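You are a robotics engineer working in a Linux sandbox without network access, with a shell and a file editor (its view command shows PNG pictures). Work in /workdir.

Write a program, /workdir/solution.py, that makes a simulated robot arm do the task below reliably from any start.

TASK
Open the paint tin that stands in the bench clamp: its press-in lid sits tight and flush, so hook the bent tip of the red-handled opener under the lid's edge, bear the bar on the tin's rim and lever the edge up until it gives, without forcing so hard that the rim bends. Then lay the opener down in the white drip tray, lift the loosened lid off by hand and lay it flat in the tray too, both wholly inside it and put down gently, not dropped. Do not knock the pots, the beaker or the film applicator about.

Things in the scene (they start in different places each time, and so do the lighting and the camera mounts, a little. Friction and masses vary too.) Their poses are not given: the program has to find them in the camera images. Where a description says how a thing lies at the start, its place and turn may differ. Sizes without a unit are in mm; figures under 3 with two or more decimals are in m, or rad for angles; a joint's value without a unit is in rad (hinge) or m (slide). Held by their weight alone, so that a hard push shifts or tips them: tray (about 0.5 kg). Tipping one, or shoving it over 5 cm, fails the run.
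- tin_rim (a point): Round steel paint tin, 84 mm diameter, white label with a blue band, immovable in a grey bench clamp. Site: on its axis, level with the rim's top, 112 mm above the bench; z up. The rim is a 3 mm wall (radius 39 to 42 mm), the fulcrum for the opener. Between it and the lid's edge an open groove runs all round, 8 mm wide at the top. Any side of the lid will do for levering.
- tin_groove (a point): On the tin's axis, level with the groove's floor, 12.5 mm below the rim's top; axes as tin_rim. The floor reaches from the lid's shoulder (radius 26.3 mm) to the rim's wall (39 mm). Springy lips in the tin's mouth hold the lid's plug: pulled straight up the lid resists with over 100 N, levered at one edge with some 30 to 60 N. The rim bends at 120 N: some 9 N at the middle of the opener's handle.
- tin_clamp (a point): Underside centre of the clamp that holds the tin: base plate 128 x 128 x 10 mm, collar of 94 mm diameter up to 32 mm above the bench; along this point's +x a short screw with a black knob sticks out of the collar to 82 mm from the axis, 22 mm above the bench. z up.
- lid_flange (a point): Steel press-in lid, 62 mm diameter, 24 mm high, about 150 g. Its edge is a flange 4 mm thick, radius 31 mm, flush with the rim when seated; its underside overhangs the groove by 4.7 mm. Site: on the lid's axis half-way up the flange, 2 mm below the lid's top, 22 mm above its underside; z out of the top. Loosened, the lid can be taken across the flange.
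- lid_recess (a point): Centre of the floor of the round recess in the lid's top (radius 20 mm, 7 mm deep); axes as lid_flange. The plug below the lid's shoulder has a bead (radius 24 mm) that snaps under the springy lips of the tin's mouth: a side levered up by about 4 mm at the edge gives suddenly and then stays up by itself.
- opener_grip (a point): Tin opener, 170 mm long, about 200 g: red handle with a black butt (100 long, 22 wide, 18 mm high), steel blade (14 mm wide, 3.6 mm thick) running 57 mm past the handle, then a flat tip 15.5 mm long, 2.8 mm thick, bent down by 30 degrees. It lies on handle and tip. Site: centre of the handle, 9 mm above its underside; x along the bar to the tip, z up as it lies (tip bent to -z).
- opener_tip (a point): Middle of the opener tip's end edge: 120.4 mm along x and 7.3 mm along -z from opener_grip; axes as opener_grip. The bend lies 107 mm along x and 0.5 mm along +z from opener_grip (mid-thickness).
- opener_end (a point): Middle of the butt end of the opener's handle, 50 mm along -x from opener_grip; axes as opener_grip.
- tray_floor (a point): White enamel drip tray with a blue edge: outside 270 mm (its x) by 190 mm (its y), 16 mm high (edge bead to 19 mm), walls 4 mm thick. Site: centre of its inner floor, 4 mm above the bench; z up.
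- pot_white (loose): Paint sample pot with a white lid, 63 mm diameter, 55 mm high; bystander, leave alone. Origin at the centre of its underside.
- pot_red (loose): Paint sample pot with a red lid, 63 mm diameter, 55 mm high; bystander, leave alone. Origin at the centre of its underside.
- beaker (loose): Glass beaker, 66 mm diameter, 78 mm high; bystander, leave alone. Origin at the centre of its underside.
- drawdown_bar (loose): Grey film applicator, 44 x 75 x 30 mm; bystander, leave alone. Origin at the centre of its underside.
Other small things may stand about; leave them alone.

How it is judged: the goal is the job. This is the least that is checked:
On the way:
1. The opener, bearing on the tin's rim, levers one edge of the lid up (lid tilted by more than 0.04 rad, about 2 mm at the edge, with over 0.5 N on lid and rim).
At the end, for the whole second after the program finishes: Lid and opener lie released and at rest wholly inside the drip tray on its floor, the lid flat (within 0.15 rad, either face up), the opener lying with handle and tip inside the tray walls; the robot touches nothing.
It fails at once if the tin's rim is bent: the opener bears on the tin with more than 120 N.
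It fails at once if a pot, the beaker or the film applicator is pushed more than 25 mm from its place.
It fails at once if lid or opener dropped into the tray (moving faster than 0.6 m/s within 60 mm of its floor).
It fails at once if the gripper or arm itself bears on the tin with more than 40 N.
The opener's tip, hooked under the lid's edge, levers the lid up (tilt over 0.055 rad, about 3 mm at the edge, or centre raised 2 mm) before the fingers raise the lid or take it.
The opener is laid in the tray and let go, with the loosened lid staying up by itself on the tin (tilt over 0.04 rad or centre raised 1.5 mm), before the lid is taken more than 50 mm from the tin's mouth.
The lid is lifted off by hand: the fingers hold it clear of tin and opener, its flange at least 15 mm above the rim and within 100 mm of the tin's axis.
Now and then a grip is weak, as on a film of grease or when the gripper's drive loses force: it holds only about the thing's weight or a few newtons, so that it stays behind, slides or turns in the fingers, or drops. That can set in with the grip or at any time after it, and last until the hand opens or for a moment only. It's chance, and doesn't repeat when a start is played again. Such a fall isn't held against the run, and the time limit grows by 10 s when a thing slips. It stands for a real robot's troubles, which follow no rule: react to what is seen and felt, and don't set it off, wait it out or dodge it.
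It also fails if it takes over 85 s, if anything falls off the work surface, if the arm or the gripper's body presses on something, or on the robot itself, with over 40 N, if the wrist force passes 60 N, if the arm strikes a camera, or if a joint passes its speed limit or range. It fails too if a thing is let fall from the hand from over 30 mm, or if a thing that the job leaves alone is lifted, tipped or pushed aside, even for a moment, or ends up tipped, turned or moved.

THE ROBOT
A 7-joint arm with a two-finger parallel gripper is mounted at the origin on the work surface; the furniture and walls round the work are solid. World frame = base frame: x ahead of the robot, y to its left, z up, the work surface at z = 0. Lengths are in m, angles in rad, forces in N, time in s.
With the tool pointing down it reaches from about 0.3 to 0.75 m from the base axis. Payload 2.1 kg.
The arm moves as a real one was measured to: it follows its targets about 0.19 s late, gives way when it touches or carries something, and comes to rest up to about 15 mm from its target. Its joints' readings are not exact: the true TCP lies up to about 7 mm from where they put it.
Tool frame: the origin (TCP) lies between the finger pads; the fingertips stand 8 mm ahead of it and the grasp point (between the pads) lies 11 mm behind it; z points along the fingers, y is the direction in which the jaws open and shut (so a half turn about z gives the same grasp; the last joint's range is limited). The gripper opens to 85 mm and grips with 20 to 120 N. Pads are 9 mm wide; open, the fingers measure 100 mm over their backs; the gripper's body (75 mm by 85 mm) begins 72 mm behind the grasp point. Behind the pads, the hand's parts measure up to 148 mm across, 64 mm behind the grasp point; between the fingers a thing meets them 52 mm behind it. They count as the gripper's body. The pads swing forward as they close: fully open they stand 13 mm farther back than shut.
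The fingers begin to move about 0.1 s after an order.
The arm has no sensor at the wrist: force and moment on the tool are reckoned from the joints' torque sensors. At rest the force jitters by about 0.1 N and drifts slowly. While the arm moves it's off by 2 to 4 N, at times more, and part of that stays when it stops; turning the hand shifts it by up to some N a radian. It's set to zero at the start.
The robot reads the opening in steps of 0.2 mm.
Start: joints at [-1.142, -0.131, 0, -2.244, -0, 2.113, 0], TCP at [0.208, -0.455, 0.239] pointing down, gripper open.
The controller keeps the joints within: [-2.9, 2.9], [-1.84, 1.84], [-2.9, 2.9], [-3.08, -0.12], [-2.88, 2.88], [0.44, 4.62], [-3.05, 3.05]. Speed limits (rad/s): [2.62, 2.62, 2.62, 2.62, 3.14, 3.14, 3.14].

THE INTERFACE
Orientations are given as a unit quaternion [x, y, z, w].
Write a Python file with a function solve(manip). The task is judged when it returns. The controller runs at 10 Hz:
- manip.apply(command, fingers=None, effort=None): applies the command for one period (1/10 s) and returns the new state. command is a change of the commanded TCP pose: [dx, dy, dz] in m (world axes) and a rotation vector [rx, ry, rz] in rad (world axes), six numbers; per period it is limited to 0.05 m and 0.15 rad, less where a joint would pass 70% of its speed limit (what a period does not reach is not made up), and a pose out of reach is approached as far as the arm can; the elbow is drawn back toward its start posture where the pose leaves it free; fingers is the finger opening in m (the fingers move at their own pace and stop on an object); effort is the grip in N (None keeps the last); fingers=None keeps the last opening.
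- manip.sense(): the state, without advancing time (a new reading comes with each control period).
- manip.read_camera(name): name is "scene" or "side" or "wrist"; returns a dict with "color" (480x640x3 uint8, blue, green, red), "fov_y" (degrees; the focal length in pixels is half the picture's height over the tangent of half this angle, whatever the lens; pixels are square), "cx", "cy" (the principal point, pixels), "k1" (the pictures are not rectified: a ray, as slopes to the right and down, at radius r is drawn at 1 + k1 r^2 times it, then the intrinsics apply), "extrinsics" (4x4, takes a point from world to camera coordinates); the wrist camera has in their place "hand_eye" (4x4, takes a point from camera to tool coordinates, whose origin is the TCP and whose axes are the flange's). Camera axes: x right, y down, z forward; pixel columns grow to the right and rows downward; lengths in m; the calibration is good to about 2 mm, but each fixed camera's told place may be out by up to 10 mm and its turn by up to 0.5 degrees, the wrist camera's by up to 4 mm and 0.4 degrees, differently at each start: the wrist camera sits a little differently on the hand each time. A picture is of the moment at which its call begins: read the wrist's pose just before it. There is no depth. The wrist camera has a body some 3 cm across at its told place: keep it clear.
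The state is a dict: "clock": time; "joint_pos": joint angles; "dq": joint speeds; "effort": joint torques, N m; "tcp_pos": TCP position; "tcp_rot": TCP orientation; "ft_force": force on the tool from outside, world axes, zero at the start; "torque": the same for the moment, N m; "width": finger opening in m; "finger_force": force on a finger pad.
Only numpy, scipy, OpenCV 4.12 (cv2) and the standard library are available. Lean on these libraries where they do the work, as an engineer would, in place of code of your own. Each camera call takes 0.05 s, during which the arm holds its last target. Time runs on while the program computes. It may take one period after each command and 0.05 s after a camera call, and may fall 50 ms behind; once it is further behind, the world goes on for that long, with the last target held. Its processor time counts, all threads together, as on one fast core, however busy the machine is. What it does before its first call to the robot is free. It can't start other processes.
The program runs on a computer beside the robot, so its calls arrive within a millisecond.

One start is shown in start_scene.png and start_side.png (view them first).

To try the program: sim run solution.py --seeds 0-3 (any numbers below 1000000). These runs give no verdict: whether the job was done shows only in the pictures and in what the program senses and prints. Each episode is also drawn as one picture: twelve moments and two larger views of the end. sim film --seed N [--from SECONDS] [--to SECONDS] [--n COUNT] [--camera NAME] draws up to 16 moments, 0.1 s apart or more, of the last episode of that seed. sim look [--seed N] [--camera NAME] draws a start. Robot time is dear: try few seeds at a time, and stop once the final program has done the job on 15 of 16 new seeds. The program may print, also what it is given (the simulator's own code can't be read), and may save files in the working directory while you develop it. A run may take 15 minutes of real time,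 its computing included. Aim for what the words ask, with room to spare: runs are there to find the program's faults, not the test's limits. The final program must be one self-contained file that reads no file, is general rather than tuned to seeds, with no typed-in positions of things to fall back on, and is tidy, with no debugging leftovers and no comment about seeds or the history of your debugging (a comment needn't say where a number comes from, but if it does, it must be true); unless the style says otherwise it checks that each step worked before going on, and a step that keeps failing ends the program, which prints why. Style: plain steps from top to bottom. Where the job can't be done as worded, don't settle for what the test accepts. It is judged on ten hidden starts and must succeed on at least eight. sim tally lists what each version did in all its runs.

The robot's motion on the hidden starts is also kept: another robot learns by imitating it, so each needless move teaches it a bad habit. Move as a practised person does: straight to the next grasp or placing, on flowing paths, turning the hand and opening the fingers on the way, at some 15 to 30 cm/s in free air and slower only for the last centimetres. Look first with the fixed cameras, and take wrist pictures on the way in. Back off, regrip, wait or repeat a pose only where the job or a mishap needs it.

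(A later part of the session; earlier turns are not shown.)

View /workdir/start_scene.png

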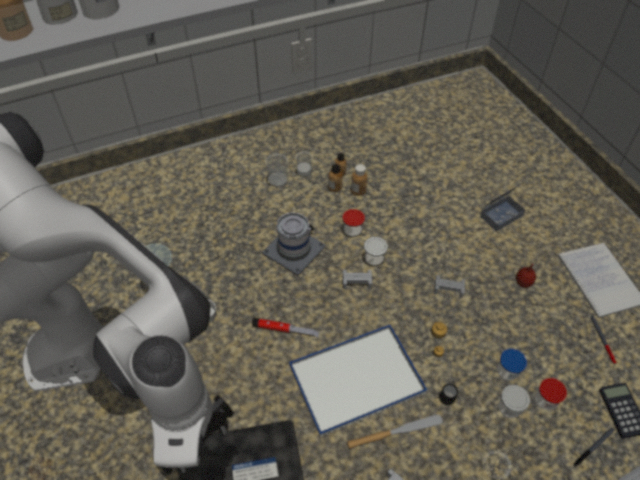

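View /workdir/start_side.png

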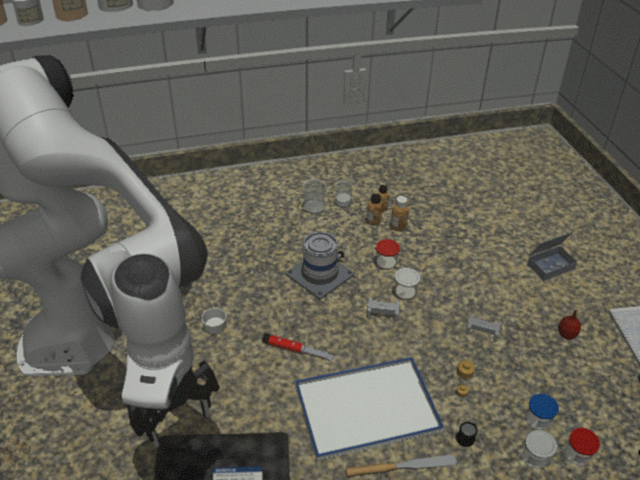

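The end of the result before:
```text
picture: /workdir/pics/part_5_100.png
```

```bash
cd /workdir && cat dev.py rec.py > try.py && sim run try.py --seeds 100 | grep -v shift | cut -c1-250; cat > q9.py <<'E'
exec(open('dev.py').read()); exec(open('off.py').read())
import os
k=sys.argv[1] if len(sys.argv)>1 else max(glob.glob('d/run_*.pkl'),key=os.path.getmtime)[6:-4]
log,pics=load(k)
for l in log[::2]:
    s=l[3]; sv=np.linalg.svd(jacobian(s['joint_pos'],s['tcp_pos']),compute_uv=False)[-1]
    if sv<0.09: print('%.1f'%s['clock'],np.array(s['joint_pos']),'sv %.3f'%sv,np.array(s['tcp_pos']),np.array(s['ft_force']))
E
OMP_NUM_THREADS=1 timeout 100 python3 q9.py
```

```text
seed 100: ran (21.75 s)
  peaks (forces smoothed over 0.04 s; joint_speed as a share of its limit): {'wrist_N': 11.51, 'joint_speed': 0.45}
  printed:
       survey [0.6  0.07 0.11] Tray(centre=array([ 0.58, -0.19,  0.  ]), turn=0.016696370123277626) Pose(origin=array([0.45, 0.06, 0.01]), heading=5.349684494505087, pitch=0.0)
       mount [-3.84 -0.08 -2.05] 0.5264576787242845
       opener 3.8 Pose(origin=array([0.45, 0.06, 0.01]), heading=5.377098248165197, pitch=0.0) [ 1.36  0.99  1.34  0.31 -1.06 -1.45]
       opener 4.45 Pose(origin=array([0.45, 0.06, 0.01]), heading=5.3724794073632625, pitch=0.0) [-0.43 -0.41  0.4  -1.12 -3.3  -1.24]
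       closed 5.45 0.016952000000000002 100.80934148793858 [ 0.46 -0.73  1.1   4.14 -0.73 -1.98] [-4.22  6.03  2.53]
       held [-10.8   -0.28  -0.78] [ 0.21 -1.37]
       tin [601.55  76.56 114.11] [-1.94  4.19  2.11] [72, 59, 52] 157 183
       tin [601.24  76.8  113.22] [-0.31  0.23 -0.89] [72, 54, 50] 154 176
       touch 13.05 199.8/-0.4/-0.8 197.5/-0.9/-0.1 194.7/-0.7/0.3 191.5/-0.1/-0.3 188.5/0.4/-0.3 185.9/0.6/-0.0 183.5/0.2/0.8 182.5/-0.4/2.8 182.1/-2.2/4.2
       tip 13.05 [-34.03  -0.63 -10.17] heel [-38.92  -0.64   0.33]
       stroke 71:[ 0.1 -2.   0.8] 65:[ 0.6 -0.8  0.5] 54:[ 1.9  0.5 -0.5] 41:[2.  1.5 0.7] 29:[ 1.1 -0.7 -0.7] 17:[ 1.1  0.9 -0.3] 8:[1.5 0.5 0.1] 3:[ 1.2 -0.3 -0.1]
       lift 13.39 40 32 0.3241918959053184
    stopped: the hand has run into something
    log 12759
seed 100 drawn, picture: /workdir/pics/film_50_100.png
1 run
```

```bash
cd /workdir && cp d/run_12759.pkl d/run_r.pkl; cat > q9.py <<'E'
exec(open('dev.py').read()); exec(open('off.py').read())
log,pics=load(sys.argv[1])
for l in log:
    s=l[3]; sv=np.linalg.svd(jacobian(s['joint_pos'],s['tcp_pos']),compute_uv=False)[-1]
    if float(sys.argv[2])<s['clock']<float(sys.argv[3]): print('%.1f'%s['clock'],np.array(s['joint_pos']),'sv %.3f'%sv,np.array(s['tcp_pos'])*1000,np.array(s['ft_force']),np.array(s['effort']))
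E
OMP_NUM_THREADS=1 timeout 100 python3 q9.py r 19.5 23;  OMP_NUM_THREADS=1 timeout 100 python3 q9.py 43954 19.3 20.6
```

```text
19.6 [-0.49  0.12  0.05 -2.29  0.71  2.43  1.33] sv 0.209 [ 535.41 -161.27  138.67] [-0.85  2.49  0.25] [ -1.91 -30.48  -1.32  21.05  -0.55   3.15   0.39]
19.6 [-0.49  0.15  0.04 -2.29  0.71  2.48  1.36] sv 0.206 [ 535.62 -176.47  124.51] [-2.18  3.68 -1.41] [ -2.22 -32.97  -1.49  23.43   0.19   3.35   0.4 ]
19.8 [-0.49  0.19  0.04 -2.29  0.71  2.52  1.37] sv 0.202 [ 533.89 -188.64  106.58] [-1.81  2.87 -3.08] [ -1.78 -35.95  -0.84  24.22   1.07   3.43   0.42]
19.9 [-0.5   0.23  0.04 -2.28  0.72  2.55  1.37] sv 0.198 [ 532.56 -197.45   88.79] [-3.08  1.41 -2.06] [ -0.84 -37.28   1.11  23.85   1.61   3.43   0.08]
19.9 [-0.5   0.27  0.04 -2.27  0.73  2.58  1.37] sv 0.193 [ 533.93 -203.56   73.43] [-3.31  2.28 -1.16] [ -1.13 -37.88   1.15  23.15   1.5    3.52  -0.35]
20.1 [-0.51  0.31  0.06 -2.26  0.76  2.61  1.35] sv 0.188 [ 536.8  -205.91   59.92] [-3.77  2.49 -2.37] [ -1.22 -39.19   1.11  23.2    1.39   3.53  -0.23]
20.1 [-0.52  0.34  0.07 -2.25  0.78  2.64  1.32] sv 0.183 [ 538.16 -205.81   46.89] [-3.53  3.   -2.63] [ -2.04 -39.79   0.44  22.86   1.31   3.6   -0.22]
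20.2 [-0.53  0.37  0.09 -2.24  0.8   2.66  1.3 ] sv 0.179 [ 537.43 -205.22   34.31] [-2.9   1.76 -3.86] [ -1.42 -40.9    1.34  22.69   1.27   3.39  -0.21]
20.4 [-0.54  0.39  0.1  -2.24  0.81  2.68  1.28] sv 0.176 [ 535.96 -204.88   23.41] [-3.51  3.71 -3.89] [ -2.14 -42.     0.79  23.19   1.2    3.7   -0.2 ]
20.4 [-0.55  0.41  0.11 -2.24  0.82  2.69  1.27] sv 0.173 [ 535.34 -205.01   16.18] [-19.41   4.52  37.31] [ -1.73 -41.66   1.28  22.82   1.05   3.61  -0.15]
19.4 [-0.54  0.15 -0.13 -2.38  0.79  2.54  1.27] sv 0.192 [ 454.06 -276.51   89.37] [ 4.21 -8.5  -1.27] [  1.71 -30.83   3.05  16.45   1.28   0.21  -0.26]
19.5 [-0.55  0.2  -0.11 -2.37  0.82  2.56  1.24] sv 0.187 [ 453.39 -282.58   73.53] [ 5.51 -7.17 -0.39] [  0.96 -31.34   2.09  15.4    1.12   0.49  -0.17]
19.6 [-0.56  0.23 -0.1  -2.36  0.86  2.59  1.2 ] sv 0.182 [ 453.   -283.92   57.87] [ 6.05 -6.13 -0.42] [  0.16 -32.16   1.18  15.12   1.04   0.75  -0.12]
19.7 [-0.58  0.27 -0.08 -2.36  0.89  2.61  1.17] sv 0.177 [ 452.66 -282.69   43.52] [ 4.74 -7.67  0.42] [  0.77 -32.3    2.    14.44   1.04   0.2   -0.17]
19.8 [-0.59  0.3  -0.06 -2.35  0.92  2.63  1.14] sv 0.173 [ 452.45 -281.49   31.66] [ 5.09 -6.94 -0.39] [  0.25 -33.31   1.54  14.4    1.     0.41  -0.15]
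19.9 [-0.6   0.32 -0.04 -2.35  0.94  2.64  1.12] sv 0.170 [ 452.57 -281.29   22.92] [ 4.89 -6.98 -0.72] [  0.19 -34.01   1.55  14.2    0.99   0.5   -0.14]
20.0 [-0.62  0.33 -0.03 -2.34  0.95  2.65  1.11] sv 0.169 [ 452.81 -281.79   17.58] [ 4.59 -6.47  0.73] [  0.3  -33.82   1.75  13.91   0.99   0.64  -0.17]
20.1 [-0.63  0.34 -0.02 -2.34  0.96  2.65  1.1 ] sv 0.168 [ 454.29 -282.85   17.38] [ 4.97 -5.99  1.03] [  0.15 -31.77   1.62  13.04   1.     0.79  -0.15]
20.2 [-0.64  0.34 -0.01 -2.34  0.96  2.66  1.09] sv 0.168 [ 454.93 -283.3    16.88] [ 3.1  -5.39  7.75] [  0.21 -30.64   1.75  12.55   0.96   0.79  -0.15]
20.3 [-0.65  0.34  0.   -2.34  0.97  2.66  1.09] sv 0.167 [ 455.53 -283.48   16.84] [ 3.05 -6.12  6.84] [  0.72 -30.02   2.09  11.6    0.45   0.5   -0.06]
20.4 [-0.65  0.34  0.01 -2.34  0.97  2.66  1.09] sv 0.167 [ 455.01 -282.83   15.52] [ 4.84 -7.43  2.13] [  1.13 -32.35   2.39  10.85  -1.4   -0.24   0.52]
20.5 [-0.65  0.34  0.01 -2.34  0.96  2.66  1.09] sv 0.167 [ 454.29 -282.44   14.92] [ 5.9  -7.49  1.5 ] [  0.65 -32.77   2.22  10.5   -1.46  -0.4    0.66]
```

```bash
cd /workdir && cat > ed.py <<'E'
s=open('dev.py').read()
def rep(a,b):
    global s
    assert s.count(a)==1,(s.count(a),a)
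    s=s.replace(a,b)
rep("from collections import namedtuple","from collections import deque, namedtuple")
rep('''        self.touching = False
        self.fingers =''','''        self.forces = deque([self.state["ft_force"]], maxlen=3)
        self.touching = False
        self.fingers =''')
rep('''    def planned(self, t):''','''    @property
    def force(self):
        """The force on the hand, without the spike that a light tap causes."""
        return np.median(self.forces, axis=0)

    def planned(self, t):''')
rep('''        if np.linalg.norm(self.state["ft_force"]) > 35:''','''        self.forces.append(self.state["ft_force"])
        if np.linalg.norm(self.force) > 35:''')
rep('''forces[-8:] + [np.array(arm.state["ft_force"])]''','''forces[-8:] + [arm.force]''')
rep('''np.linalg.norm(forces[-1] - np.mean(forces[:3], axis=0)) > 9''','''np.linalg.norm(forces[-1] - forces[0]) > 9''')
rep('''if arm.state["ft_force"][2] < -25''','''if arm.force[2] < -25''')
rep("arm.travel(place + 0.008 * UP, heading, -lean)","arm.travel(place + 0.016 * UP, heading, -lean)")
rep("touched = arm.lower(0.02)","touched = arm.lower(0.028)")
rep("arm.travel(spot + 0.009 * UP,","arm.travel(spot + 0.015 * UP,")
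rep("if not arm.lower(0.024):","if not arm.lower(0.028):")
open('dev.py','w').write(s)
E
python3 ed.py; cat > q10.py <<'E'
exec(open('dev.py').read()); exec(open('off.py').read())
for k,t in (('r',13.05),('q',9.75),('q',21.2),('927',30.15),('43954',11.65),('o',8.65),('m',30.95),('32153',8.95),('54769',8.65),('p',45.05)):
    log,_=load(k); F=np.array([l[3]['ft_force'] for l in log]); T=np.array([l[3]['clock'] for l in log])
    M=np.array([np.median(F[max(i-2,0):i+1],0) for i in range(len(F))]); I=np.where((T>t)&(T<t+4.1))[0]
    print(k,max(np.linalg.norm(M[i]-M[max(i-8,I[0])]) for i in I).round(1), np.linalg.norm(M,axis=1).max().round(1))
E
OMP_NUM_THREADS=1 timeout 100 python3 q10.py; cat dev.py rec.py > try.py && sim run try.py --seeds 100,104,105 | grep -v shift | cut -c1-250
```

```text
r 4.1 7.6
q 3.6 7.8
q 4.4 7.8
927 5.0 13.1
43954 5.2 14.7
o 3.2 10.9
m 4.3 14.9
32153 3.1 9.9
54769 2.0 7.9
p 3.3 23.8
seed 100: ran (32.75 s)
  peaks (forces smoothed over 0.04 s; joint_speed as a share of its limit): {'wrist_N': 14.37, 'joint_speed': 0.45}
  printed:
       survey [0.6  0.07 0.11] Tray(centre=array([ 0.58, -0.19,  0.  ]), turn=0.016696370123277626) Pose(origin=array([0.45, 0.06, 0.01]), heading=5.349684494505087, pitch=0.0)
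       mount [-3.84 -0.08 -2.05] 0.5264576787242845
       opener 3.8 Pose(origin=array([0.45, 0.06, 0.01]), heading=5.377098248165197, pitch=0.0) [ 1.36  0.99  1.34  0.31 -1.06 -1.45]
       opener 4.45 Pose(origin=array([0.45, 0.06, 0.01]), heading=5.3724794073632625, pitch=0.0) [-0.43 -0.41  0.4  -1.12 -3.3  -1.24]
       closed 5.45 0.016952000000000002 100.80934148793858 [ 0.46 -0.73  1.1   4.14 -0.73 -1.98] [-4.22  6.03  2.53]
       held [-10.8   -0.28  -0.78] [ 0.21 -1.37]
       tin [601.55  76.56 114.11] [-1.94  4.19  2.11] [72, 59, 52] 157 183
       tin [601.24  76.8  113.22] [-0.31  0.23 -0.89] [72, 54, 50] 154 176
       touch 13.05 199.8/-0.4/-0.8 197.5/-0.9/-0.1 194.7/-0.7/0.3 191.5/-0.1/-0.3 188.5/0.4/-0.3 185.9/0.6/-0.0 183.5/0.2/0.8 182.5/-0.4/2.8 182.1/-2.2/4.2
       tip 13.05 [-34.03  -0.63 -10.17] heel [-38.92  -0.64   0.33]
       stroke 71:[ 0.1 -2.   0.8] 65:[ 0.6 -0.8  0.5] 54:[ 1.9  0.5 -0.5] 41:[2.  1.5 0.7] 29:[ 1.1 -0.7 -0.7] 17:[ 1.1  0.9 -0.3] 8:[1.5 0.5 0.1] 3:[ 1.2 -0.3 -0.1]
       lift 13.39 40 32 0.3241918959053184
       touch 21.05 27.6/-0.6/-3.9 21.0/0.7/-3.2 18.5/1.7/-1.8 17.7/1.7/-1.1 15.9/0.1/-1.4 12.9/-0.8/20.9 13.4/-0.9/1.7 13.4/-4.0/4.8
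       laid [[ 41.37  53.54  10.31]
     [-92.31 -52.14  17.61]]
       lid [601.64  79.2  118.22] [0.4 2.4 0. ] 0.69
       lid [602.04  78.6  118.22] [ 0.4 -0.6  0. ] 0.46
       touch 25.9 127.3/0.0/1.4 125.0/0.5/1.3 122.4/0.3/0.8 121.5/-0.0/1.0 121.3/-2.0/7.2
       closed 26.3 0.007335 49.2477585918823 [-0.42  3.51 -0.14  3.46  0.36  6.32] [ 0.26 -1.24  1.4 ]
       lifted 0.6/7.2 -0.9/7.2 -1.4/7.2 -0.5/7.2 1.1/7.2 -0.5/7.2 -1.2/7.2 -0.6/7.2
       touch 30.2 46.8/-0.3/-1.7 40.1/-0.6/-1.4 36.3/-0.1/-1.0 34.3/0.9/-0.8 32.3/0.3/-0.5 29.8/-0.6/-0.6 26.5/-1.0/8.0 26.7/-0.8/2.9 26.6/-3.8/4.2
       lid [ 655.69 -217.51   28.  ] [2.2 2.2 0. ] 0.66
       lid at [ 72.24 -27.84  28.  ]
    done: opener and lid lie in the tray
    log 12759
seed 104: ran (30.4 s)
  peaks (forces smoothed over 0.04 s; joint_speed as a share of its limit): {'wrist_N': 13.85, 'joint_speed': 0.37}
  printed:
       survey [0.6  0.25 0.11] Tray(centre=array([ 0.64, -0.21,  0.  ]), turn=-0.012495684992705591) Pose(origin=array([ 0.47, -0.09,  0.01]), heading=0.666949013910103, pitch=0.0)
       mount [-2.12 -0.2   0.57] 0.5224111990995084
       opener 2.2 Pose(origin=array([ 0.47, -0.08,  0.01]), heading=0.6854326737686623, pitch=0.0) [ 2.08  3.96 -0.91  3.09  1.35  1.37]
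       opener 2.85 Pose(origin=array([ 0.47, -0.08,  0.01]), heading=0.6860468126494659, pitch=0.0) [ 1.27 -3.76  0.81 -6.16 -0.99  1.7 ]
       closed 3.85 0.017115000000000002 100.92468216568216 [ 0.05  0.71  0.95 -0.23 -0.66  2.85] [-1.39 -1.84  2.34]
       held [-9.41  0.37 -1.07] [ 0.32 -1.1 ]
       tin [606.5  261.68 112.  ] [5.79 6.31 0.  ] [20, 28, 11] 42 59
       tin [606.59 261.68 112.  ] [0.09 0.   0.  ] [22, 30, 10] 41 62
       touch 8.9 200.1/-1.3/-1.4 197.4/-1.2/-1.6 194.7/-0.6/-1.2 192.4/-0.2/-0.7 190.2/-0.5/-1.4 187.6/-1.2/-1.4 184.7/-1.6/1.7 183.7/-1.6/2.6
       tip 8.9 [-33.83  -0.99  -8.86] heel [-38.68  -1.     1.66]
       stroke 71:[ 0.9 -1.7  1.1] 65:[ 2.4 -0.1  0.4] 54:[ 3.2  0.6 -0.9] 42:[ 2.9  0.8 -1.1] 29:[ 2.5  1.5 -0.1] 17:[ 2.8  1.8 -0.7] 8:[ 3.3 -0.9 -1.3] 3:[ 2.9 -0.  -1. ]
       lift 13.36 40 32 0.3572244644299474
       touch 17.7 25.4/0.1/-2.1 21.8/0.2/-2.6 20.1/0.8/-1.7 18.2/0.4/-2.3 15.7/-0.2/-2.5 12.6/-0.6/-0.8 12.1/-0.4/3.1 12.2/-2.8/4.0
       laid [[ 42.13  52.95   7.36]
     [-91.3  -53.03  14.66]]
       lid [607.59 264.08 117.  ] [1.  2.4 0. ] 0.61
       lid [608.19 264.68 117.  ] [0.6 0.6 0. ] 0.44
       touch 22.85 127.2/-0.9/1.6 124.6/-0.6/2.3 121.5/-0.5/10.3 121.4/-0.3/9.2 121.4/-3.2/10.4
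       closed 23.25 0.007172 49.36586767984409 [-0.87  1.95 -0.29 -0.09 -0.81  1.05] [0.26 0.58 2.  ]
       lifted 1.5/7.2 -1.4/7.2 -3.1/7.2 -4.3/7.2 -1.8/7.2 -1.3/7.2 -0.8/7.2 -1.2/7.2
       touch 27.85 45.6/-0.5/-1.9 39.5/-0.7/-1.6 36.2/0.2/-1.0 34.4/1.1/-0.6 32.3/0.3/-2.0 29.6/-0.6/-2.0 28.3/-0.8/-0.3 28.2/-2.5/2.4
       lid [ 711.37 -235.57   28.  ] [0.8 1.6 0. ] 0.65
       lid at [ 70.78 -28.39  28.  ]
    done: opener and lid lie in the tray
    log 48086
seed 105: ran (34.95 s)
  peaks (forces smoothed over 0.04 s; joint_speed as a share of its limit): {'wrist_N': 14.25, 'joint_speed': 0.63}
  printed:
       survey [0.64 0.24 0.11] Tray(centre=array([ 0.44, -0.22,  0.  ]), turn=0.0012076391345092752) Pose(origin=array([ 0.57, -0.04,  0.01]), heading=5.639369309446239, pitch=0.0)
       mount [ 0.07  3.76 -0.11] 1.1014041711984532
       opener 4.1 Pose(origin=array([ 0.57, -0.04,  0.01]), heading=5.69472289036878, pitch=0.0) [-0.69  1.44 -0.45  0.82 -0.87  0.92]
       opener 4.75 Pose(origin=array([ 0.57, -0.04,  0.01]), heading=5.690968719428968, pitch=0.0) [-1.04 -0.12 -0.96 -0.22  0.04  3.69]
       closed 5.75 0.017115000000000002 100.5198391944967 [ 0.68  1.32  0.56  5.91 -1.88 -3.25] [-1.01 -7.52  3.31]
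       held [-10.34  -0.3   -0.05] [ 0.6  -1.43]
       tin [638.95 246.56 112.  ] [-1.77  3.11  0.  ] [22, 28, 30] 49 80
       tin [638.87 246.44 112.  ] [-0.08 -0.12  0.  ] [25, 29, 31] 53 85
       touch 13.35 198.7/-0.7/-5.6 196.9/-1.3/-5.2 194.3/-1.5/-5.3 191.1/-1.2/-4.6 187.9/-0.6/-4.9 185.0/-0.3/-4.9 183.1/-0.4/-1.4 182.8/-1.5/-0.4
       tip 13.35 [-33.13  -1.22  -8.34] heel [-37.98  -1.3    2.18]
       stroke 71:[ 1.3 -1.2  0.8] 64:[ 1.6 -0.3  0.1] 54:[ 2.8  0.3 -1.1] 41:[ 3.4  1.1 -1.2] 28:[ 3.1  1.5 -0.7] 17:[ 2.9  2.3 -0.8] 8:[ 3.   0.9 -1.2] 3:[ 3.1  0.4 -0.9]
       lift 10.83 40 32 0.4979019640379799
       touch 22.25 23.7/1.9/0.1 21.0/1.6/-0.6 19.7/1.6/-0.5 17.8/0.7/-0.3 15.1/-0.1/-0.5 11.8/-0.1/37.5 12.2/0.2/4.5 12.4/-2.9/8.4
       laid [[ 40.73  53.4    7.05]
     [-92.57 -52.75  14.35]]
       lid [639.27 250.44 117.  ] [0.4 4.  0. ] 0.63
       lid [639.47 250.04 117.  ] [ 0.2 -0.4  0. ] 0.5
       touch 27.4 127.1/-0.8/-0.8 124.4/-0.5/-0.6 121.5/-0.4/18.1 121.7/-0.3/5.3 121.5/-3.5/9.7
       closed 27.8 0.007335 49.46141117020247 [-0.85  2.31 -0.38  6.21  2.03  2.66] [-3.47 -1.99  1.72]
       lifted 1.3/7.3 -0.8/7.3 -2.3/7.3 -2.7/7.3 -1.7/7.3 -1.6/7.3 -0.7/7.3 -2.1/7.3
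       touch 32.4 45.4/-0.3/-1.7 38.7/0.2/-2.8 35.5/1.1/-1.5 33.9/1.7/-0.8 32.0/0.7/-0.8 29.2/-0.3/-1.4 27.3/-0.5/4.5 27.4/-1.4/3.9
       lid [ 518.04 -250.95   28.  ] [ 3.6 -0.2  0. ] 0.62
       lid at [ 73.6 -30.2  28. ]
    done: opener and lid lie in the tray
    log 68862
seed 100 drawn, picture: /workdir/pics/film_53_100.png
seed 104 drawn, picture: /workdir/pics/film_53_104.png
seed 105 drawn, picture: /workdir/pics/film_53_105.png
3 run
```

```bash
cd /workdir && sed -i 's/arm.lower(clearance + 0.006)/arm.lower(clearance + 0.002, speed=0.011)/' dev.py && grep -v '#D' dev.py > solution.py && sim run solution.py --seeds 200-203
cat > ends.py <<'E'
import sys,glob,os,cv2,numpy as np
ims=[]
for s in sys.argv[1:]:
    im=cv2.imread(max(glob.glob(f'pics/film_*_{s}.png'),key=os.path.getmtime))
    a=np.hstack([cv2.resize(im[0:225,0:300],(400,300)),cv2.resize(im[675:],(800,300),interpolation=cv2.INTER_AREA)]) if 0 else im[675:].copy()
    cv2.putText(a,s,(500,30),0,1,(0,255,0),2); ims.append(cv2.resize(a,(960,360),interpolation=cv2.INTER_AREA))
if len(ims)%2: ims.append(ims[0]*0)
cv2.imwrite('m.png',np.vstack([np.hstack(ims[i:i+2]) for i in range(0,len(ims),2)]))
E
python3 ends.py 200 201 202 203
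```

View /workdir/m.png

```text
seed 200: ran (33.45 s)
  peaks (forces smoothed over 0.04 s; joint_speed as a share of its limit): {'wrist_N': 13.74, 'joint_speed': 0.53}
  printed:
    done: opener and lid lie in the tray
seed 201: ran (35.15 s)
  peaks (forces smoothed over 0.04 s; joint_speed as a share of its limit): {'wrist_N': 12.61, 'joint_speed': 0.6}
  printed:
    done: opener and lid lie in the tray
seed 202: ran (32.15 s)
  peaks (forces smoothed over 0.04 s; joint_speed as a share of its limit): {'wrist_N': 11.36, 'joint_speed': 0.45}
  printed:
    done: opener and lid lie in the tray
seed 203: ran (30.05 s)
  peaks (forces smoothed over 0.04 s; joint_speed as a share of its limit): {'wrist_N': 11.58, 'joint_speed': 0.49}
  printed:
    done: opener and lid lie in the tray
seed 200 drawn, picture: /workdir/pics/film_57_200.png
seed 201 drawn, picture: /workdir/pics/film_57_201.png
seed 202 drawn, picture: /workdir/pics/film_57_202.png
seed 203 drawn, picture: /workdir/pics/film_57_203.png
4 run
```

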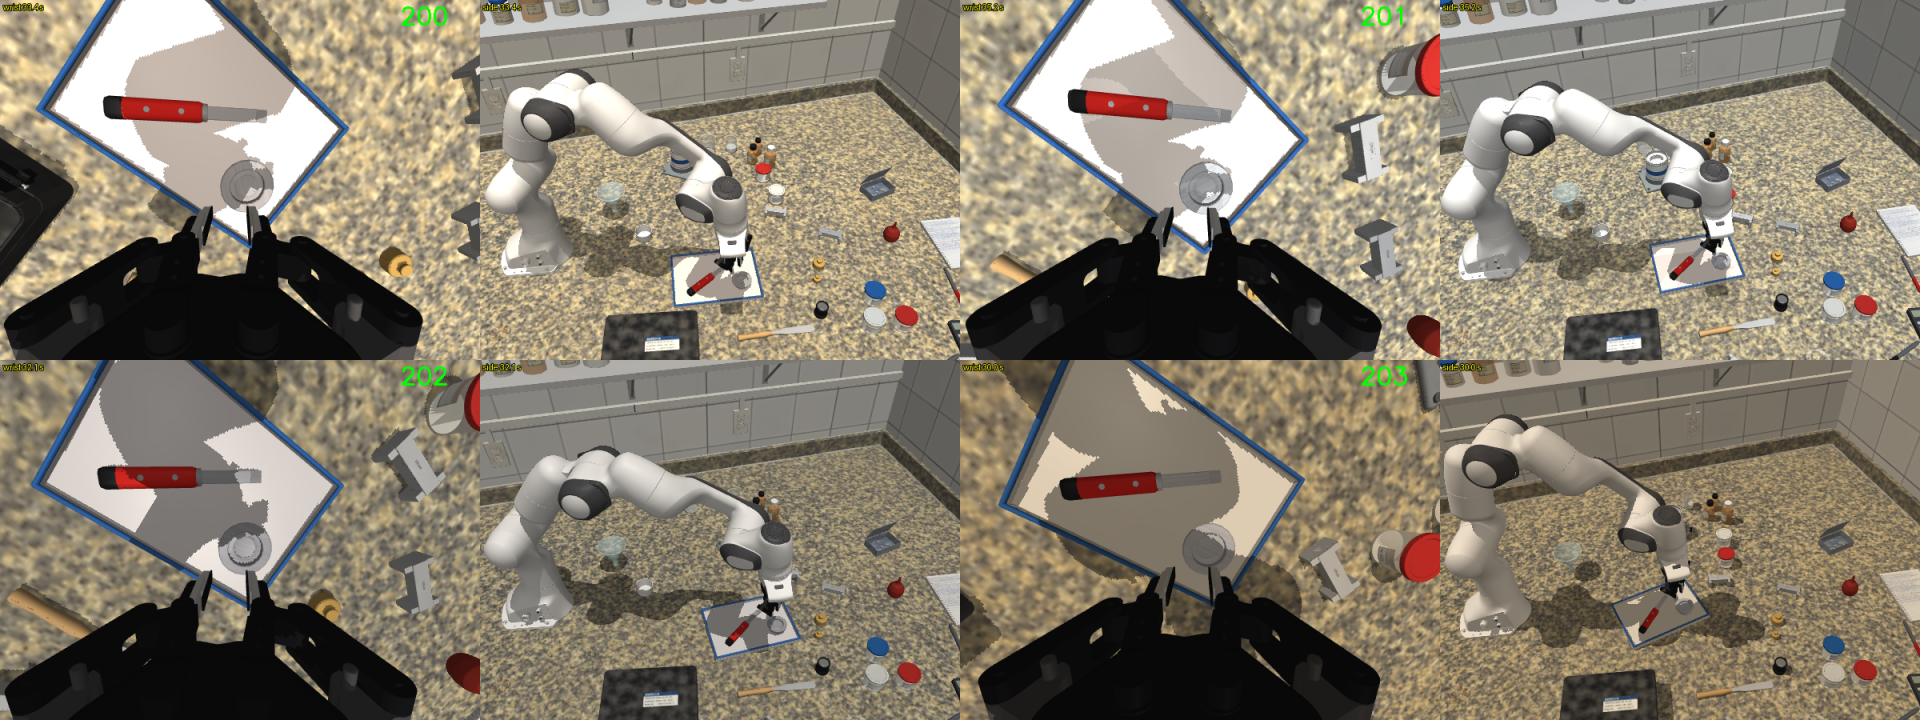

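```bash
cd /workdir && sim run solution.py --seeds 204-209 | grep -v drawn; python3 ends.py 204 205 206 207 208 209
```

View /workdir/m.png

```text
seed 204: ran (29.75 s)
  peaks (forces smoothed over 0.04 s; joint_speed as a share of its limit): {'wrist_N': 12.09, 'joint_speed': 0.31}
  printed:
    done: opener and lid lie in the tray
seed 205: ran (31.55 s)
  peaks (forces smoothed over 0.04 s; joint_speed as a share of its limit): {'wrist_N': 11.68, 'joint_speed': 0.59}
  printed:
    done: opener and lid lie in the tray
seed 206: ran (29.45 s)
  peaks (forces smoothed over 0.04 s; joint_speed as a share of its limit): {'wrist_N': 11.78, 'joint_speed': 0.34}
  printed:
    done: opener and lid lie in the tray
seed 207: ran (32.35 s)
  peaks (forces smoothed over 0.04 s; joint_speed as a share of its limit): {'wrist_N': 13.57, 'joint_speed': 0.48}
  printed:
    done: opener and lid lie in the tray
seed 208: ran (30.65 s)
  peaks (forces smoothed over 0.04 s; joint_speed as a share of its limit): {'wrist_N': 12.92, 'joint_speed': 0.27}
  printed:
    done: opener and lid lie in the tray
seed 209: ran (36.15 s)
  peaks (forces smoothed over 0.04 s; joint_speed as a share of its limit): {'wrist_N': 13.34, 'joint_speed': 0.61}
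  printed:
    the opener slipped: it left the fingers
    done: opener and lid lie in the tray
6 run
```

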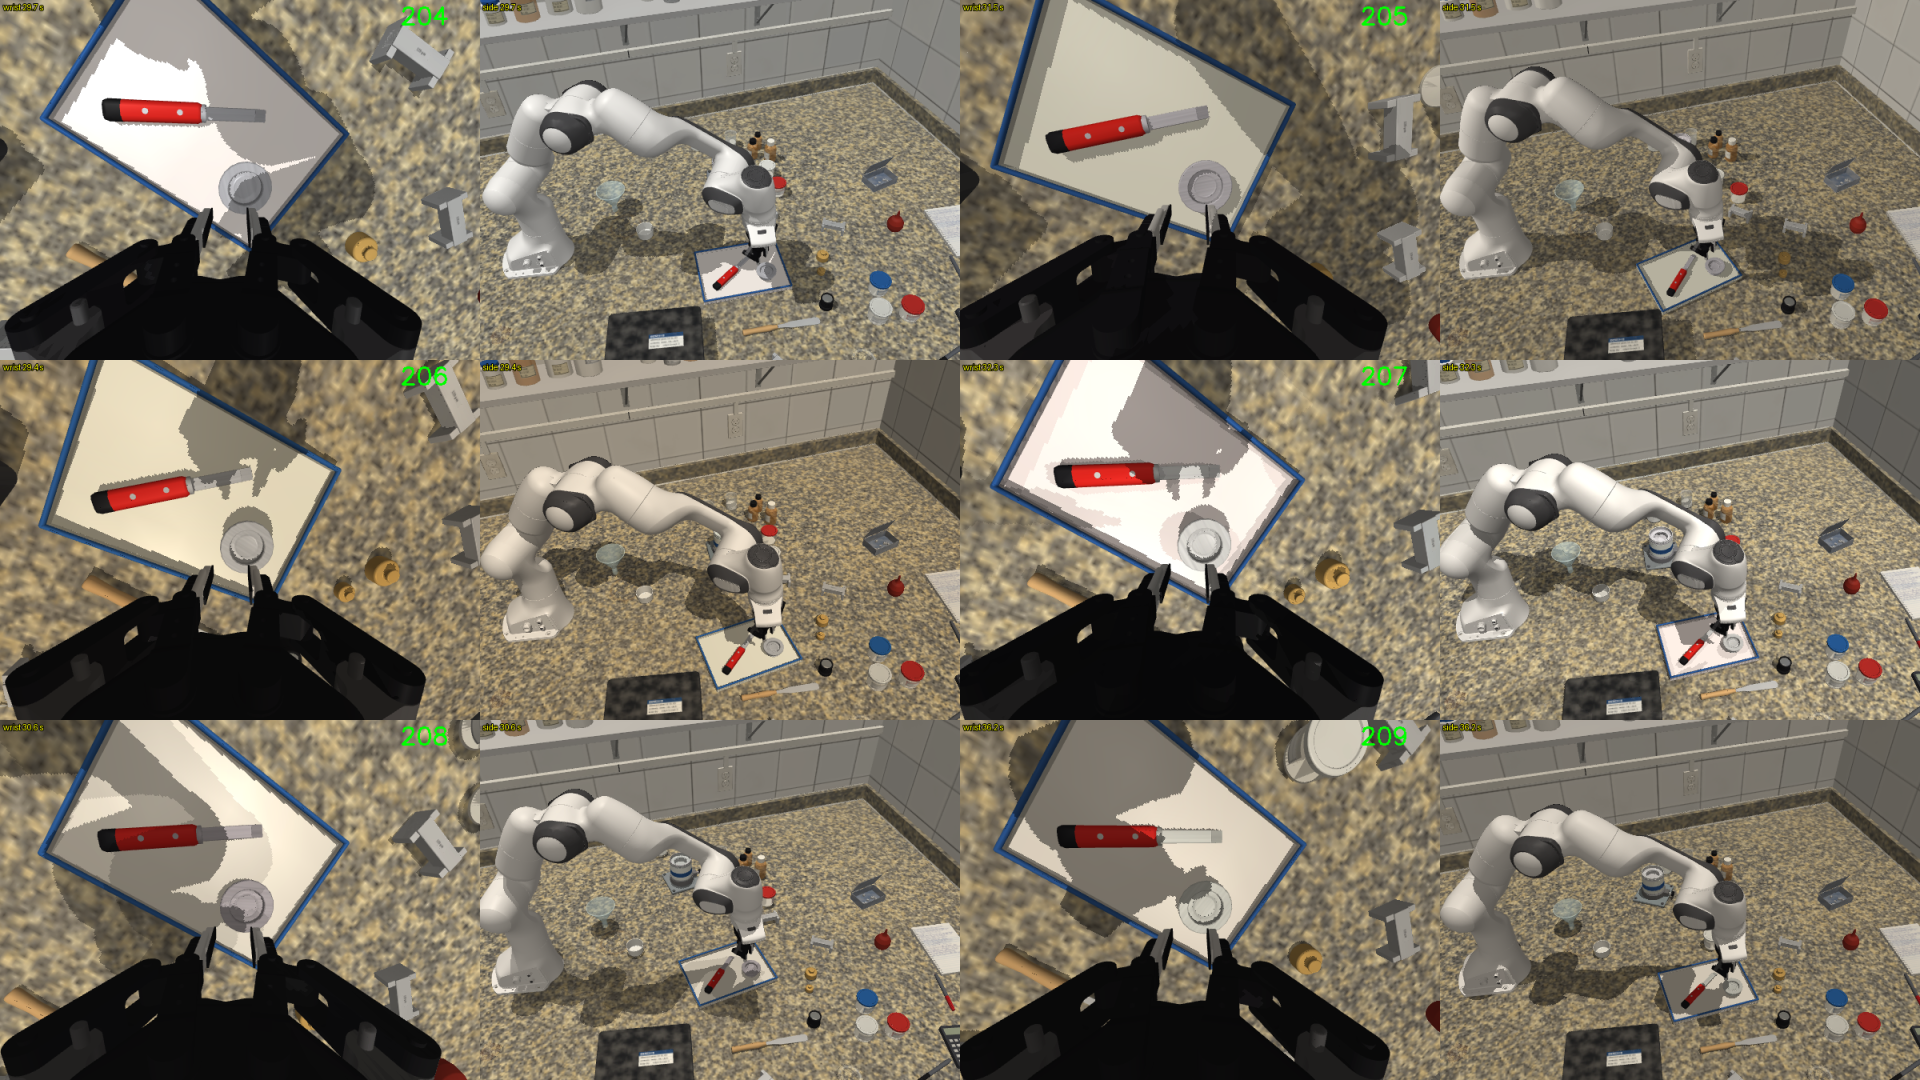

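```bash
cd /workdir && sim run solution.py --seeds 210-215 | grep -v drawn; python3 ends.py 210 211 212 213 214 215; sim tally | tail -14; ls pics/film_*_209.png
```

View /workdir/m.png

```bash
cd /workdir && cp $(ls -t pics/film_*_209.png | head -1) m1.png
```

View /workdir/m1.png

```text
seed 210: ran (34.85 s)
  peaks (forces smoothed over 0.04 s; joint_speed as a share of its limit): {'wrist_N': 11.84, 'joint_speed': 0.49}
  printed:
    done: opener and lid lie in the tray
seed 211: ran (30.15 s)
  peaks (forces smoothed over 0.04 s; joint_speed as a share of its limit): {'wrist_N': 12.64, 'joint_speed': 0.42}
  printed:
    done: opener and lid lie in the tray
seed 212: ran (30.85 s)
  peaks (forces smoothed over 0.04 s; joint_speed as a share of its limit): {'wrist_N': 11.57, 'joint_speed': 0.43}
  printed:
    done: opener and lid lie in the tray
seed 213: ran (45.3 s)
  peaks (forces smoothed over 0.04 s; joint_speed as a share of its limit): {'wrist_N': 12.27, 'joint_speed': 0.27}
  printed:
    the opener slipped: it moved in the fingers
    done: opener and lid lie in the tray
seed 214: ran (29.95 s)
  peaks (forces smoothed over 0.04 s; joint_speed as a share of its limit): {'wrist_N': 12.32, 'joint_speed': 0.37}
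  printed:
    done: opener and lid lie in the tray
seed 215: ran (59.65 s)
  peaks (forces smoothed over 0.04 s; joint_speed as a share of its limit): {'wrist_N': 14.58, 'joint_speed': 0.27}
  printed:
    the opener slipped: its tip does not find the groove
    the opener slipped: its tip does not find the groove
    the opener slipped: its tip does not find the groove
    the opener slipped: its tip does not find the groove
    stopped: the opener keeps slipping
6 run
versions 1-10: 26 runs
version 11, try.py: 3 runs, on seeds 1-2,5; peak wrist force 17 N, highest fall 0 mm, largest shift of a thing to be left alone 0 mm
version 12, try.py: 2 runs, on seeds 1-2; peak wrist force 18 N, highest fall 0 mm, largest shift of a thing to be left alone 0 mm
version 13, try.py: 2 runs, on seeds 1-2; peak wrist force 14 N, highest fall 0 mm, largest shift of a thing to be left alone 0 mm
version 14, try.py: 4 runs, on seeds 0,3-4,6; peak wrist force 14 N, highest fall 0 mm, largest shift of a thing to be left alone 0 mm
version 15, try.py: 2 runs, on seeds 3-4; peak wrist force 13 N, highest fall 172 mm, largest shift of a thing to be left alone 0 mm
version 16, try.py: 2 runs, on seeds 3-4; peak wrist force 23 N, highest fall 114 mm, largest shift of a thing to be left alone 0 mm
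version 17, try.py: 2 runs, on seeds 3,6; peak wrist force 38 N, highest fall 67 mm, largest shift of a thing to be left alone 0 mm
version 18, try.py: 2 runs, on seeds 6-7; peak wrist force 15 N, highest fall 44 mm, largest shift of a thing to be left alone 0 mm
version 19, solution.py: 4 runs, on seeds 100-103; peak wrist force 18 N, highest fall 0 mm, largest shift of a thing to be left alone 0 mm
version 20, try.py: 1 runs, on seeds 100; peak wrist force 12 N, highest fall 0 mm, largest shift of a thing to be left alone 0 mm
version 21, try.py: 3 runs, on seeds 100,104-105; peak wrist force 14 N, highest fall 1 mm, largest shift of a thing to be left alone 0 mm
version 22, solution.py as it stands: 16 runs, on seeds 200-215; peak wrist force 15 N, highest fall 0 mm, largest shift of a thing to be left alone 0 mm
pics/film_63_209.png
```

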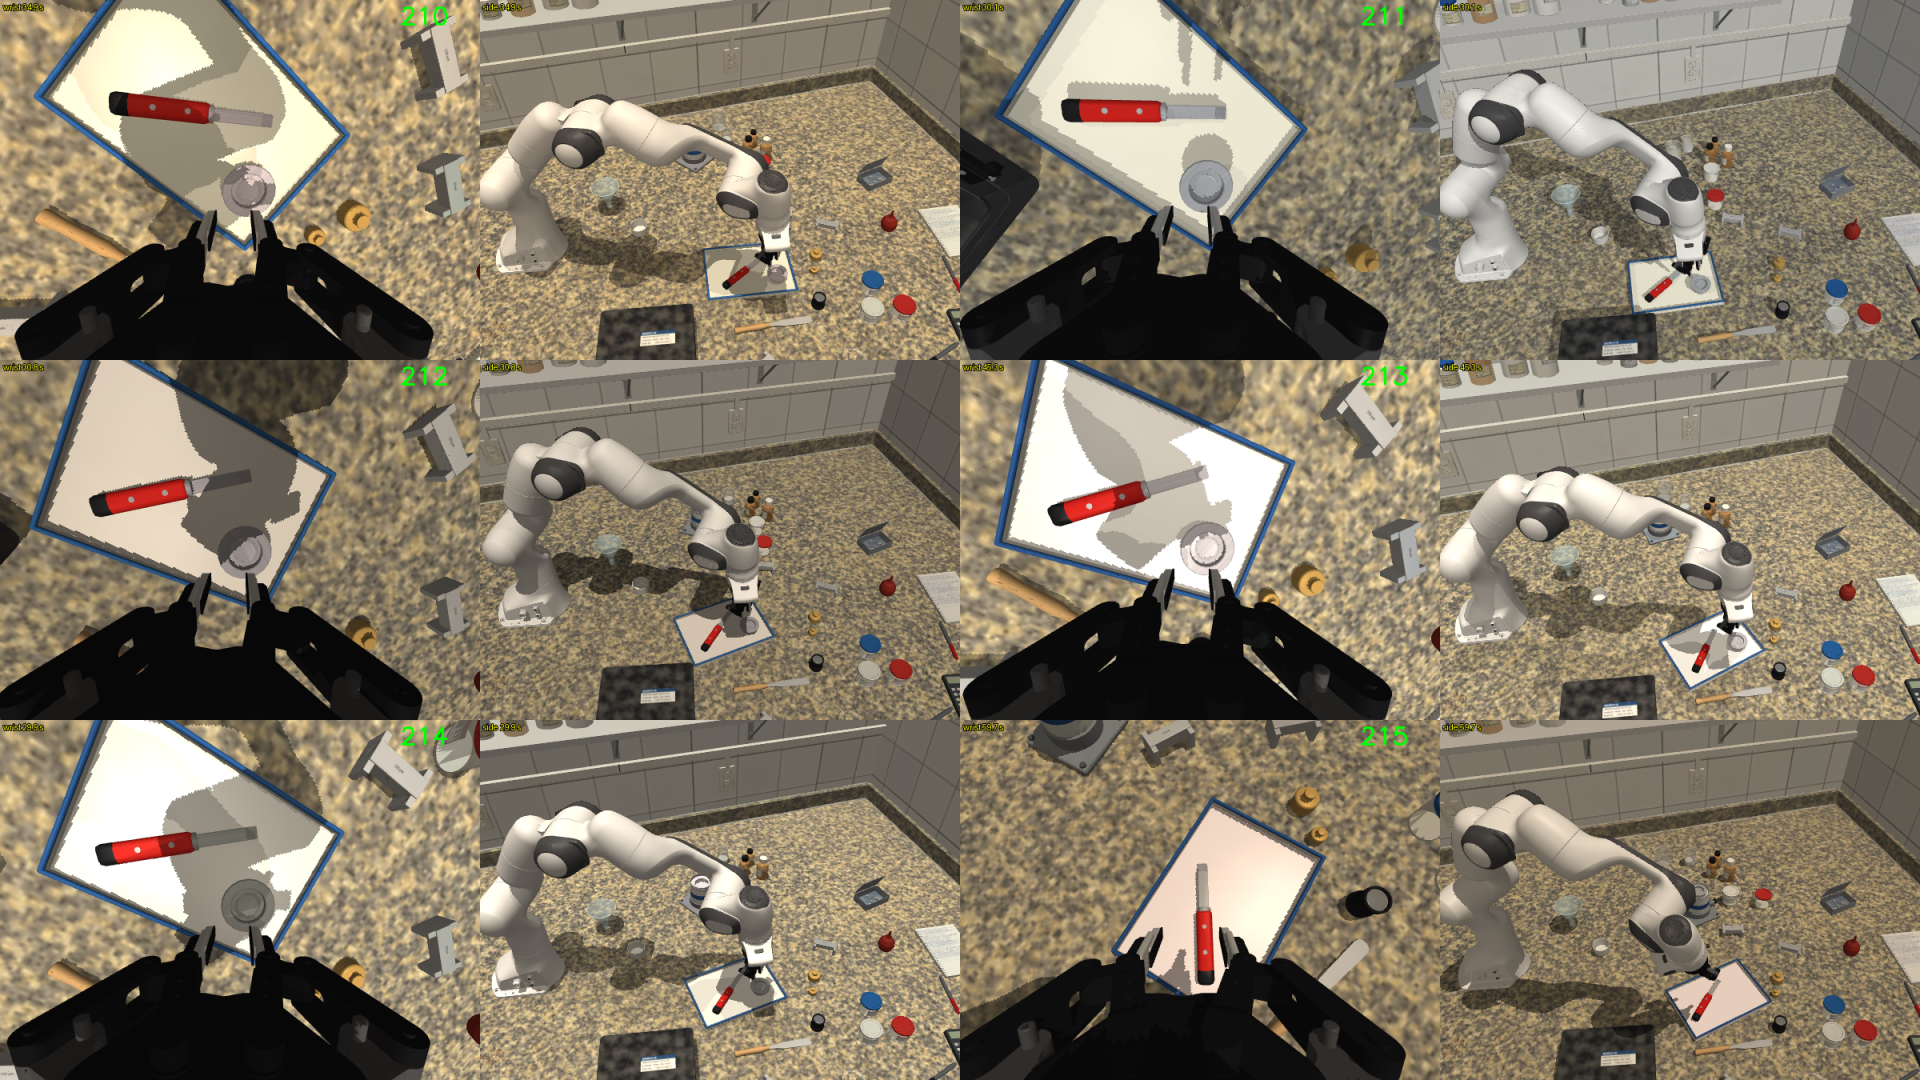

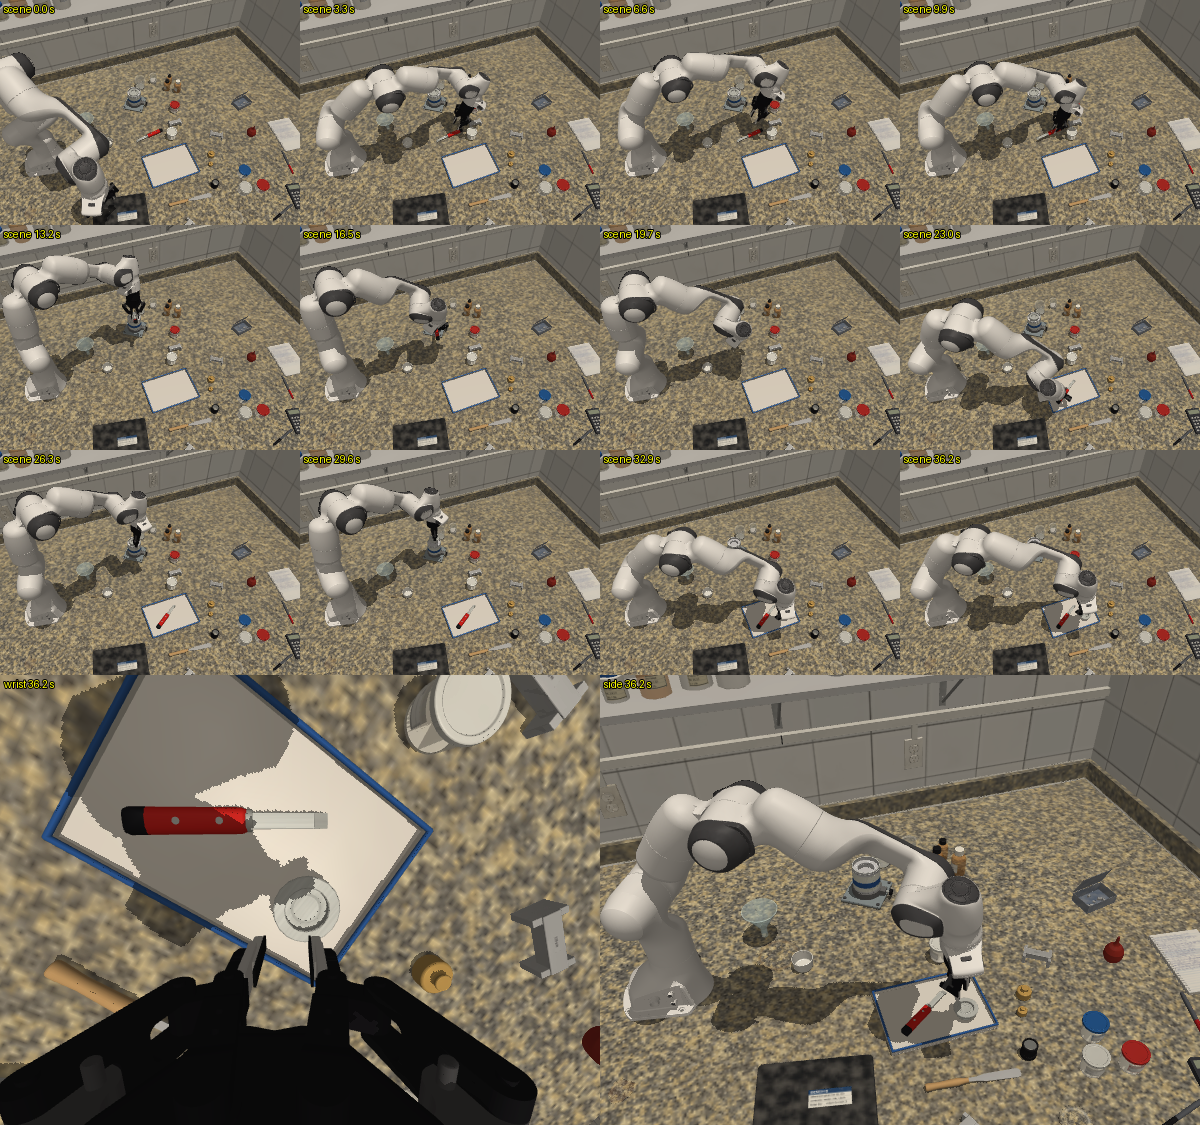

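```bash
cd /workdir && sim film --seed 215 --from 5.5 --to 9.5 --n 4 --camera wrist | tee f.txt; cp $(sed 's/picture: //' f.txt) m1.png; sim look --seed 215 --camera side | tee f.txt
```

View /workdir/m1.png

```text
picture: /workdir/pics/part_6_215.png
picture: /workdir/pics/look_7.png
```

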